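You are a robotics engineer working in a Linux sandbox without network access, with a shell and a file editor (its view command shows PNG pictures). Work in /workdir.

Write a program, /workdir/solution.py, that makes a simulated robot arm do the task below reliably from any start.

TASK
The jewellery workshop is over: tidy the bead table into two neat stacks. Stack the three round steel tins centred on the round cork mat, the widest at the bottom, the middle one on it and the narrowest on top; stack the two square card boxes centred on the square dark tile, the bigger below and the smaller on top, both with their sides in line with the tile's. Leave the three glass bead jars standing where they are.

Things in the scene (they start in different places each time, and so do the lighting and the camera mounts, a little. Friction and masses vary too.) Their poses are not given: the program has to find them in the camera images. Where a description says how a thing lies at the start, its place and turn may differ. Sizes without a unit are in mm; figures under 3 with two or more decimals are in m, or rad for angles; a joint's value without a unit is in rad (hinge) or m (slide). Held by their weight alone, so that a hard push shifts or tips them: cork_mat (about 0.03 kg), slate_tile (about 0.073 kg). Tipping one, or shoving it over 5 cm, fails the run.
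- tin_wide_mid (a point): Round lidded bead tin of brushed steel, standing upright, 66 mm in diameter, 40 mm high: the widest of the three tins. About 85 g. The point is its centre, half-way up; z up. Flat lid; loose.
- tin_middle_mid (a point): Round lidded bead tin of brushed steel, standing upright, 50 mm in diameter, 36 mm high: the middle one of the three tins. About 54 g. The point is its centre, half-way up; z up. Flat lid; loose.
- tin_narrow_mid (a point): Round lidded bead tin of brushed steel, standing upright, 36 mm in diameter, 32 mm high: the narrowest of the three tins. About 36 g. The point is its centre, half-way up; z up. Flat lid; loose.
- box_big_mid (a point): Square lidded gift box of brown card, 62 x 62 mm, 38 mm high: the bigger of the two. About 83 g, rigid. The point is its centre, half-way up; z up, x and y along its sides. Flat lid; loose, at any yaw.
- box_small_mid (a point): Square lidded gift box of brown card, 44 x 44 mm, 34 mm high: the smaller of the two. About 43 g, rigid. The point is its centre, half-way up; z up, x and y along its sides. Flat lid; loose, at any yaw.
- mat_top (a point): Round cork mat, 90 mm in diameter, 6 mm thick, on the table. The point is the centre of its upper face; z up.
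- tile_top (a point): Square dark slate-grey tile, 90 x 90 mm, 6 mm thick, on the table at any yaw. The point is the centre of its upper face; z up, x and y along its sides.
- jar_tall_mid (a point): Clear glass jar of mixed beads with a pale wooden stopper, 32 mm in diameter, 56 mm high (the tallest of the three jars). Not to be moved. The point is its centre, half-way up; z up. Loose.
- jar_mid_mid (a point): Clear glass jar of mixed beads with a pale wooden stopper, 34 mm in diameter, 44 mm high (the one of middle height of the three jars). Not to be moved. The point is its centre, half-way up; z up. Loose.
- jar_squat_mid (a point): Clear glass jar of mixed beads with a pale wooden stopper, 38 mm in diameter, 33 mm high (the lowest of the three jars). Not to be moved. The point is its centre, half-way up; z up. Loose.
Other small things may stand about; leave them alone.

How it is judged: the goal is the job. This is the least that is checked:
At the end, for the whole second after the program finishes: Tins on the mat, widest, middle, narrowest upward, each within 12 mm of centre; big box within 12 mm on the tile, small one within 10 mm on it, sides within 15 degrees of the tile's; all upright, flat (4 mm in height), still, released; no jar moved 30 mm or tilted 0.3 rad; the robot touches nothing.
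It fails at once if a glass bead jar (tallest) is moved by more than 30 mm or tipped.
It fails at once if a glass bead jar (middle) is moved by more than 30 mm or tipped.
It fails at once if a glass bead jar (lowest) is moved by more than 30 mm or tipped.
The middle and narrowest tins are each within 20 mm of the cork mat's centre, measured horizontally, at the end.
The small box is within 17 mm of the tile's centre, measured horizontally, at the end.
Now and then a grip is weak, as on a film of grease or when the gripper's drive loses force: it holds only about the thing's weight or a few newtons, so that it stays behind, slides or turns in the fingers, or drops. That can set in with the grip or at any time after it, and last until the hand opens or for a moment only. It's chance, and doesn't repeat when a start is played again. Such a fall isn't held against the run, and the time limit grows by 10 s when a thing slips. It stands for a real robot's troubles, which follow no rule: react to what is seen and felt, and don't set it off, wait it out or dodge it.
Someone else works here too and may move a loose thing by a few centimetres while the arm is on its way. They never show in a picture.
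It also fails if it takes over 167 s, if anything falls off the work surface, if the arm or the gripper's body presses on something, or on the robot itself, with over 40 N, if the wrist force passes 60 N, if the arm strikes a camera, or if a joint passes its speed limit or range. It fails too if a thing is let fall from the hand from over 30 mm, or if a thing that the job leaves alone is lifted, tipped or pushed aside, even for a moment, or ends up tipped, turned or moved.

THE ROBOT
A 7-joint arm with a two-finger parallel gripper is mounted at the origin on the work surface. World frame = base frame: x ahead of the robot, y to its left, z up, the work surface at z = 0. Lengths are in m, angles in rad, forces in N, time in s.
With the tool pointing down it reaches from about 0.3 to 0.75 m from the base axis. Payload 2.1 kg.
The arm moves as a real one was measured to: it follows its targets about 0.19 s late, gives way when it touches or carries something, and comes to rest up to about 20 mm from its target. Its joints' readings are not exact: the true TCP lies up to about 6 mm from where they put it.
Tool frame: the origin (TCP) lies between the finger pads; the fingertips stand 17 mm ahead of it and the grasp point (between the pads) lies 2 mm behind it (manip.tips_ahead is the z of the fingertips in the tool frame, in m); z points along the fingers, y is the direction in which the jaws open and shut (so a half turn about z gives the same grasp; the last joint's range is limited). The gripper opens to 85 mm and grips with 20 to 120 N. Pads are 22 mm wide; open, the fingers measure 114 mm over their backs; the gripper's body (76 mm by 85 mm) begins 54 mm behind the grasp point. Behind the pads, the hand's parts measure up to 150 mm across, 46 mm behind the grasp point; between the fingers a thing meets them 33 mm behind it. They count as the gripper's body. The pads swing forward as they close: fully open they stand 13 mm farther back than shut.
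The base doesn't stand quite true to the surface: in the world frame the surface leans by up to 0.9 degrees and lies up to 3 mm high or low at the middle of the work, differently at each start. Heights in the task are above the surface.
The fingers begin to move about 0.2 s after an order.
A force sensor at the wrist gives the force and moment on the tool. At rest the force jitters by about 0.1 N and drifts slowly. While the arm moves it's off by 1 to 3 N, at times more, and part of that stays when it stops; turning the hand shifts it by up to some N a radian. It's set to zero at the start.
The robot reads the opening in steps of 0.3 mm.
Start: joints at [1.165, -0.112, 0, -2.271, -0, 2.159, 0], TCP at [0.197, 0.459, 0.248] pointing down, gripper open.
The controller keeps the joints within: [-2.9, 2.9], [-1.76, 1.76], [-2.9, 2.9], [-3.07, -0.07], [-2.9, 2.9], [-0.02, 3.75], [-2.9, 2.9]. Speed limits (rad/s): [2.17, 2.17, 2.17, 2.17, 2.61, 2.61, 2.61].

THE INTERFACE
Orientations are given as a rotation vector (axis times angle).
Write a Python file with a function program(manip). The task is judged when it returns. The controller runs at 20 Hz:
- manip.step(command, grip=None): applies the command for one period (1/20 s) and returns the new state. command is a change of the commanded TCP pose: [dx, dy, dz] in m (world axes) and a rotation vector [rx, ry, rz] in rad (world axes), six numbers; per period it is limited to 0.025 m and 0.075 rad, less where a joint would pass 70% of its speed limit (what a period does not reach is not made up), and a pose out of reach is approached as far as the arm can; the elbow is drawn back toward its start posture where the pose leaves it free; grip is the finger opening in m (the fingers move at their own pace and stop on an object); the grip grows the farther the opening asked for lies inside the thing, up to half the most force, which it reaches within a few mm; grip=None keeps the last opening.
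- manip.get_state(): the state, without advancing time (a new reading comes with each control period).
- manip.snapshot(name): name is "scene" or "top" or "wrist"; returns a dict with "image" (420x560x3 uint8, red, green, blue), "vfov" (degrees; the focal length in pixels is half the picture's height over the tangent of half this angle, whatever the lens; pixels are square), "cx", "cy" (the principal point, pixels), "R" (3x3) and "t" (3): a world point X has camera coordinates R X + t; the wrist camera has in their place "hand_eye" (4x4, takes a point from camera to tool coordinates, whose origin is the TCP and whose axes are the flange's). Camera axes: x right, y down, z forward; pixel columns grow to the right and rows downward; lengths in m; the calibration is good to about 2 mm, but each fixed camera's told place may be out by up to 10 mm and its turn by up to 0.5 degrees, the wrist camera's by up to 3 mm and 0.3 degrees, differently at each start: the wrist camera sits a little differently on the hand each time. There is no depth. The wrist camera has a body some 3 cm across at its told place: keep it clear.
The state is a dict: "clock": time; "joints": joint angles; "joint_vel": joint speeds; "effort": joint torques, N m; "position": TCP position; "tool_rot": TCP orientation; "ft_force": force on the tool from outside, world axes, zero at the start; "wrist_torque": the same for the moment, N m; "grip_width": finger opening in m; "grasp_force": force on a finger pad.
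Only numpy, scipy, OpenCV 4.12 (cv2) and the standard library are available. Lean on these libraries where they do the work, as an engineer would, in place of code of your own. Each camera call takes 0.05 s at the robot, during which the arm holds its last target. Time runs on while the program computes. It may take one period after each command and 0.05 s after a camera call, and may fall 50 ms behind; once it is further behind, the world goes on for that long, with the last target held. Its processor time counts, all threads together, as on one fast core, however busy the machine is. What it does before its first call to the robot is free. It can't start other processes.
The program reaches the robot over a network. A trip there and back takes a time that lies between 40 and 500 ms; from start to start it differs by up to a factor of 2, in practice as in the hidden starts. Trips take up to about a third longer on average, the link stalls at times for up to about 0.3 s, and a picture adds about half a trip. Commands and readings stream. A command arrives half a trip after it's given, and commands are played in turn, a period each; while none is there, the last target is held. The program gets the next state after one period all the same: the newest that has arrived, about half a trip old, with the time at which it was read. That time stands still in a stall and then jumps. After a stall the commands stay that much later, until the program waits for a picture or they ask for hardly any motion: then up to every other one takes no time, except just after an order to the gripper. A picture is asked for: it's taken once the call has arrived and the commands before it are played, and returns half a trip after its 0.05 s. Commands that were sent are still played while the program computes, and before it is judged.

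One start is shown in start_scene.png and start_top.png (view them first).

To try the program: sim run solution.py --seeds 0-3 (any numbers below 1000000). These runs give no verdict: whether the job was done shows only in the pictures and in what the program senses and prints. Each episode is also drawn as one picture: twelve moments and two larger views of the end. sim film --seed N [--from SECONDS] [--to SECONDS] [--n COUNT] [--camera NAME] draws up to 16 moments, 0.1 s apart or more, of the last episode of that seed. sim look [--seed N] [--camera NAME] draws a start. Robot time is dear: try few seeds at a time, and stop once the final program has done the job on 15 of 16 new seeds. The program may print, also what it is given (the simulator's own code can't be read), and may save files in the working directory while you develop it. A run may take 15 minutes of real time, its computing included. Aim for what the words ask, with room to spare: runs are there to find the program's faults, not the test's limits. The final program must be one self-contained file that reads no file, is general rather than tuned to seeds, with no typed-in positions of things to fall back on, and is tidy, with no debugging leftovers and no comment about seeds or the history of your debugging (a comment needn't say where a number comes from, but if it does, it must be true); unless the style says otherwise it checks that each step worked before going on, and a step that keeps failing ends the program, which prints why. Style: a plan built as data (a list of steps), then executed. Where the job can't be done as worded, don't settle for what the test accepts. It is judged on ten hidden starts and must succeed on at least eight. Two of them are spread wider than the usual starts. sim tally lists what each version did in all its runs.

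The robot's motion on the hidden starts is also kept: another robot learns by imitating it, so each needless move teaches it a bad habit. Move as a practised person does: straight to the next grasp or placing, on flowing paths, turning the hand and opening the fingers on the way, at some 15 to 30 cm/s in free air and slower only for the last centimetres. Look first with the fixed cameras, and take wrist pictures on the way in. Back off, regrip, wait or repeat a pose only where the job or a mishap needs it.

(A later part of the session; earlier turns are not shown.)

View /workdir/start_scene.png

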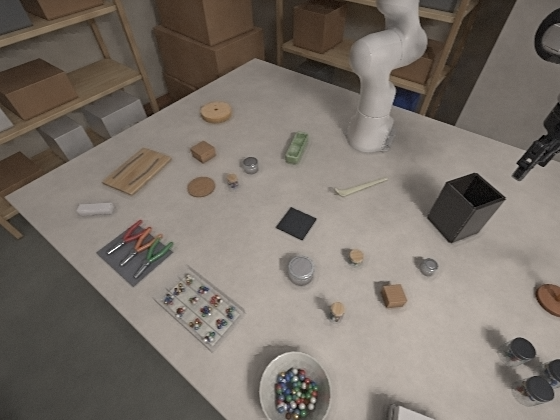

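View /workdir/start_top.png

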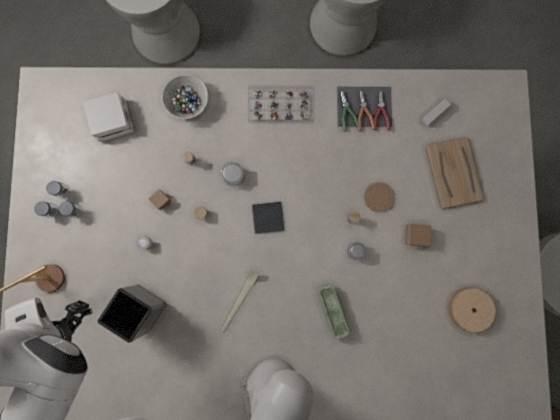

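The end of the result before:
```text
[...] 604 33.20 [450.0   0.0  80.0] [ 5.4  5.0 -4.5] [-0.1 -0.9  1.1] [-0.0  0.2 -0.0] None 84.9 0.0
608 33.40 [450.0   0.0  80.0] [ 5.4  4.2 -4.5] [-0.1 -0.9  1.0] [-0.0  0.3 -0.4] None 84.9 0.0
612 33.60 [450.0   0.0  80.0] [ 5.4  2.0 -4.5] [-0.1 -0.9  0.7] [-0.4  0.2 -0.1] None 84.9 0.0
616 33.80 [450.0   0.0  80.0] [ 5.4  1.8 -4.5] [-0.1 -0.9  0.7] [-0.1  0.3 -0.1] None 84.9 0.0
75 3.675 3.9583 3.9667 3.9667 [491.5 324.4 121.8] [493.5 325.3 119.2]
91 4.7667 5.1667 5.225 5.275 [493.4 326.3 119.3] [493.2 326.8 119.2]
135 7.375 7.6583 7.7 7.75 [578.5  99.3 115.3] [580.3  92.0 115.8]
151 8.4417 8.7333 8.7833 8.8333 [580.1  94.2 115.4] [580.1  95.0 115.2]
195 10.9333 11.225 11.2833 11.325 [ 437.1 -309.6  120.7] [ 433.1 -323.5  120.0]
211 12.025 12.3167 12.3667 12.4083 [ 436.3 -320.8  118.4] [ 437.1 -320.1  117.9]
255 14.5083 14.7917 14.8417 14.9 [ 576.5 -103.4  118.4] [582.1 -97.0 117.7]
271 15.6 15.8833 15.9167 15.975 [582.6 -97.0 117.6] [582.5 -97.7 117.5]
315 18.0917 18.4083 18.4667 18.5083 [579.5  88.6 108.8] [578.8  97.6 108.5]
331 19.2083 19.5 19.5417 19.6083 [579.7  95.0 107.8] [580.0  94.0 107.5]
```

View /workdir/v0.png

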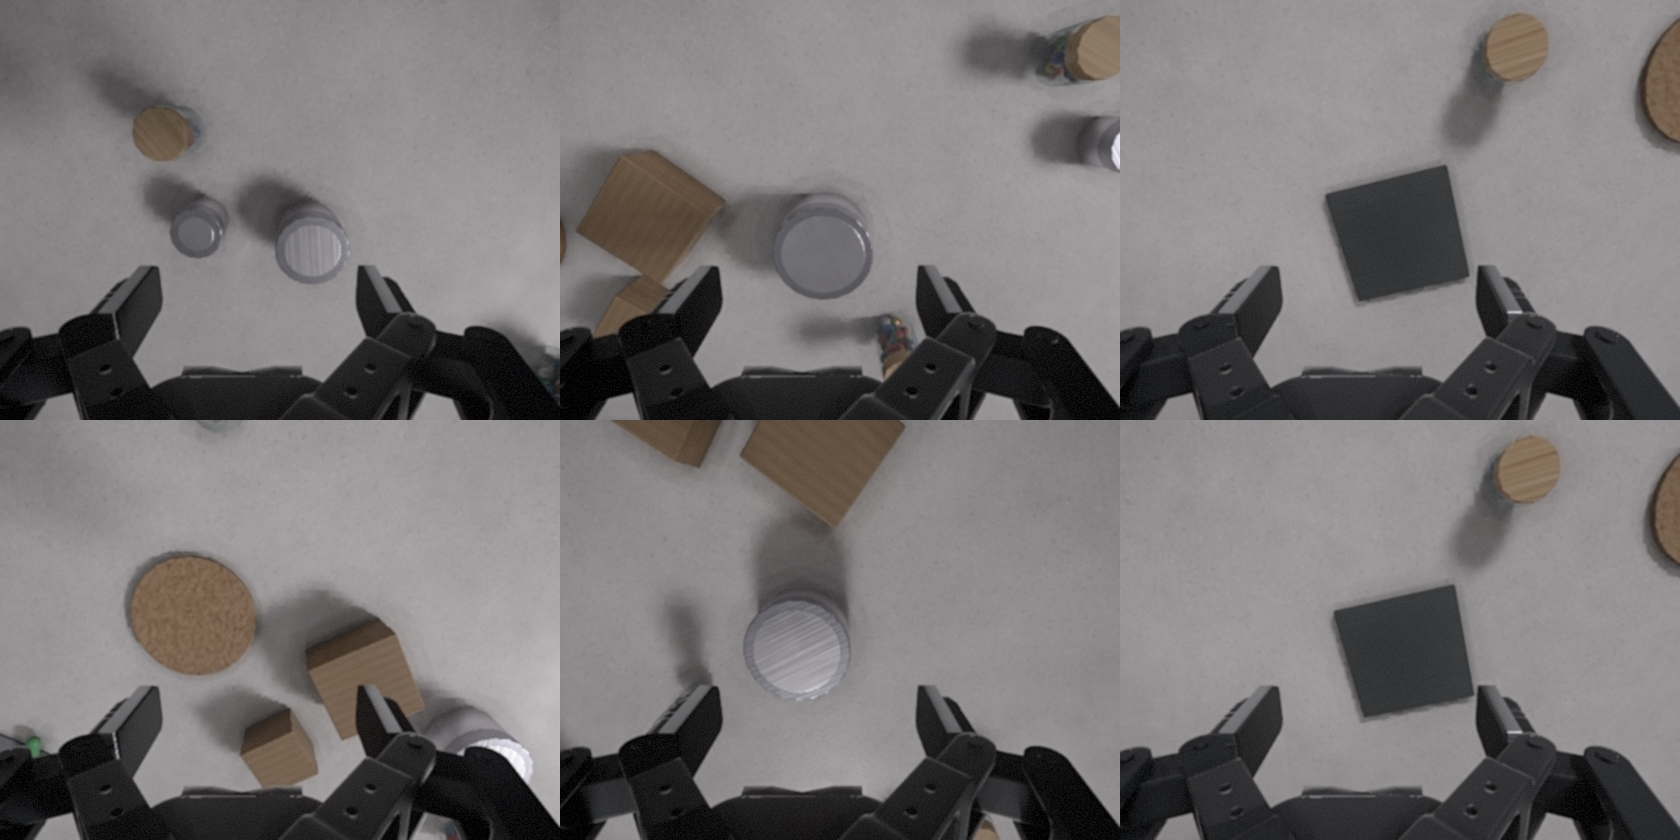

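```bash
cd /workdir; cat > kin.py <<'E'
import numpy as np
from scipy.spatial.transform import Rotation as Ro
DH=[(0,.333,0),(0,0,-np.pi/2),(0,.316,np.pi/2),(.0825,0,np.pi/2),(-.0825,.384,-np.pi/2),(0,0,np.pi/2),(.088,0,np.pi/2)]
def frames(q):
    T=np.eye(4);out=[]
    for (a,d,al),t in zip(DH,q):
        c,s,ca,sa=np.cos(t),np.sin(t),np.cos(al),np.sin(al)
        T=T@np.array([[c,-s,0,a],[s*ca,c*ca,-sa,-sa*d],[s*sa,c*sa,ca,ca*d],[0,0,0,1]]);out.append(T)
    return out
def jac(q,p):
    return np.array([np.r_[np.cross(T[:3,2],p-T[:3,3]),T[:3,2]] for T in frames(q)]).T
E
cat > a2.py <<'E'
import pickle
from kin import *
from scipy.optimize import least_squares
np.set_printoptions(precision=4,suppress=True,linewidth=200)
log,pics=pickle.load(open('data/exp1.pkl','rb'))
for i in (0,200,400):
    s=log[i][3];T=np.eye(4);T[:3,:3]=Ro.from_rotvec(s['tool_rot']).as_matrix();T[:3,3]=s['position']
    E=np.linalg.inv(frames(s['joints'])[-1])@T;print(E[:3].ravel())
q0=log[0][3]['joints']; Q=np.array([l[3]['joints'] for l in log]); t=np.array([l[3]['clock'] for l in log])
def ik(k):
    q=q0.copy();out=[]
    for p,r,g,s in log:
        for it in range(3):
            T=frames(q)[-1]@E;J=jac(q,T[:3,3]);Ji=np.linalg.pinv(J)
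            q=q+Ji@np.r_[p-T[:3,3],(Ro.from_rotvec(r)*Ro.from_matrix(T[:3,:3]).inv()).as_rotvec()]+(k*(np.eye(7)-Ji@J)@(q0-q) if it==0 else 0)
        out.append(q)
    return np.array(out)
rest=[90,150,210,270,330,400,510,600]
best=min((np.abs(ik(k)[rest]-Q[rest]).mean(),k) for k in (0,.005,.01,.015,.02,.025,.03,.04,.05,.07,.1));print(best)
D=ik(best[1]);np.set_printoptions(precision=1)
for i in list(range(76,92,5))+list(range(136,152,5))+[200,210,260,270,320,330,380,400,430,450,510,545,560,598,612]: print(i,(Q[i]-D[i])*1e3,(Q[i]-Q[i-8])*1e3,Q[i]*1e3)
V=np.array([l[3]['joint_vel'] for l in log])
for j in range(7):
    i=np.arange(10,455);i=i[abs(V[i,j])>.01]
    for lag in (3,):
        A=np.c_[V[i,j],np.sign(V[i,j]),np.ones(len(i)),np.gradient(V[:,j])[i]*20];y=D[i-lag,j]-Q[i,j];x=np.linalg.lstsq(A,y,rcond=None)[0];print(j,lag,x*1e3,1e3*np.median(abs(A@x-y)))
E
python3 a2.py
```

```text
[ 1.      0.      0.      0.     -0.      1.     -0.     -0.     -0.      0.      1.      0.2634]
[ 1.     -0.     -0.     -0.      0.      1.     -0.     -0.      0.      0.      1.      0.2634]
[ 1.      0.      0.     -0.     -0.      1.     -0.     -0.     -0.      0.      1.      0.2634]
(np.float64(0.15618871069972956), 0)
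76 [-131.3  -23.6  141.7  -23.9  -97.3    4.2   86.8] [-32.1  43.3  25.2  27.3   0.3  15.4  -5.6] [  700.5   334.4  -116.5 -2049.2    31.1  2372.4    84. ]
81 [-134.   -23.5  144.5  -22.9  -97.3    4.2   86.8] [-18.5  14.4  16.9  11.6  -0.    3.9  -1. ] [  697.8   334.5  -113.7 -2048.2    31.1  2372.4    84. ]
86 [-138.2  -23.5  149.   -22.9  -97.3    4.2   86.8] [-6.8  0.1  7.3  1.1 -0.   0.   0. ] [  693.6   334.5  -109.2 -2048.2    31.1  2372.4    84. ]
91 [-156.5  -23.5  167.6  -22.4  -97.3    4.2   86.8] [-21.9  -0.   22.3   0.5   0.   -0.    0. ] [  675.3   334.5   -90.6 -2047.7    31.1  2372.4    84. ]
136 [-255.4  -30.3  265.4  -16.1 -152.1   15.8   80.3] [-63.3  -0.   -2.9   1.4   4.8  -0.    8. ] [  335.4   334.5  -179.9 -2063.8    69.5  2383.1    92. ]
141 [-256.5  -30.3  268.   -16.  -152.1   15.8   82.3] [-22.3   0.    3.4   1.5   0.   -0.    9.5] [  334.4   334.5  -177.4 -2063.7    69.5  2383.1    94. ]
146 [-267.6  -30.3  279.7  -15.7 -152.1   15.8   83.9] [-12.2  -0.   13.6   0.4   0.    0.    2.6] [  323.2   334.5  -165.6 -2063.4    69.5  2383.1    95.6]
151 [-292.6  -30.3  305.2  -14.6 -152.1   15.8   86.5] [-32.2   0.   32.7   1.2  -0.    0.    3.4] [  298.2   334.5  -140.2 -2062.4    69.5  2383.1    98.2]
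200 [-486.4 -112.6  494.4  -36.9 -260.7   52.5  160.3] [-66.6  18.   23.4  24.3   3.3  -0.   38. ] [ -283.5   214.8  -351.1 -2249.5   103.6  2452.9   470.6]
210 [-535.8 -112.6  544.   -34.6 -260.7   52.5  164.8] [-41.4   0.   41.    1.8  -0.    0.    3.2] [ -332.9   214.8  -301.5 -2247.2   103.6  2453.    475.1]
260 [-552.4  -43.3  571.8  -35.8 -262.3   51.3  202.8] [ 18.8  22.3   5.2  31.8  -4.  -11.7 -91.9] [ -299.3   322.6   133.9 -2080.4   -43.8  2417.8  -613.6]
270 [-539.9  -43.3  559.9  -35.5 -262.3   51.3  200.6] [ 12.4   0.  -11.9   0.3   0.   -0.   -1.7] [ -286.8   322.6   122.  -2080.1   -43.8  2417.8  -615.9]
320 [-387.   -11.2  398.1  -25.7 -184.1   17.1  148.7] [ 33.3   3.5  -6.6   3.2  -0.6  -0.  -74.4] [  -42.7   342.8   209.5 -2080.6   -87.7  2417.8 -1325.4]
330 [-357.3  -11.2  367.4  -24.4 -184.1   17.1  144.6] [ 26.3  -0.  -26.7   1.2   0.    0.   -3.1] [  -13.    342.8   178.9 -2079.2   -87.7  2417.8 -1329.5]
380 [-363.4   23.8  366.3   21.3  -23.4  -11.2   -2.5] [ -0.6 -11.2  -1.  -13.8   0.    4.5  37.9] [   88.7    50.8   -83.1 -2543.1    -1.   2577.5   -18.6]
400 [-374.7   23.8  372.9   21.3  -23.4  -11.1   -2.3] [-6.7  0.   6.5 -0.  -0.   0.   0. ] [   77.5    50.8   -76.5 -2543.1    -1.   2577.6   -18.4]
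430 [-379.5  -19.9  353.9   -6.9 -170.8   -3.9  104.6] [-4.8 43.5  5.4  0.   1.  38.9 -0. ] [   55.4   156.6   -53.1 -2571.1     0.4  2717.3   -18.4]
450 [-355.7  -63.9  312.4  -18.5 -259.4  -26.2  169.2] [-3.5 33.8  3.7  0.   0.  33.2  0. ] [   46.1   195.8   -43.8 -2571.1     0.4  2759.5   -18.4]
510 [-426.2    9.7  415.5    2.7  -77.3   31.9   37.6] [-0.  -7.5  0.  -0.   0.  -8.3  0. ] [   30.8    96.1   -30.4 -2563.9     0.7  2675.2   -18.4]
545 [-424.5   -4.8  413.3  -16.1  -88.8   37.9   45.9] [-0.   0.   0.2  0.   0.  -0.  -0. ] [   30.8    96.1   -29.9 -2563.9     0.7  2675.2   -18.4]
560 [-426.5   10.5  416.7    3.7  -76.6   31.5   37.1] [-0.2 -0.   0.3  0.   0.  -0.   0. ] [   30.7    96.1   -29.5 -2563.9     0.7  2675.2   -18.4]
598 [-434.5   10.6  422.2    3.6  -75.6   31.5   33.1] [-0.   0.   2.9 -0.  -0.   0.   2.9] [   30.3    96.1   -18.4 -2563.9     0.7  2675.2    -8.4]
612 [-433.6   10.5  427.8    3.7  -76.6   31.5   47.2] [-6.7 -0.   0.   0.   0.  -0.   0. ] [   23.6    96.1   -18.4 -2563.9     0.7  2675.2    -8.4]
0 3 [300.6  74.2 365.3  72.1] 102.95953788964398
1 3 [203.9  23.6   7.3  26.7] 13.41020918311978
2 3 [-842.    76.9 -364.2   -4.3] 110.31441089312554
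3 3 [261.7  20.2   7.3  24.4] 4.9001195030295985
4 3 [413.2 -72.2 183.5  12.8] 29.74353476356615
5 3 [222.8  27.2 -25.7  23.8] 6.118253837496868
6 3 [ 246.9   51.9 -115.6    6.8] 28.313957748683823
```

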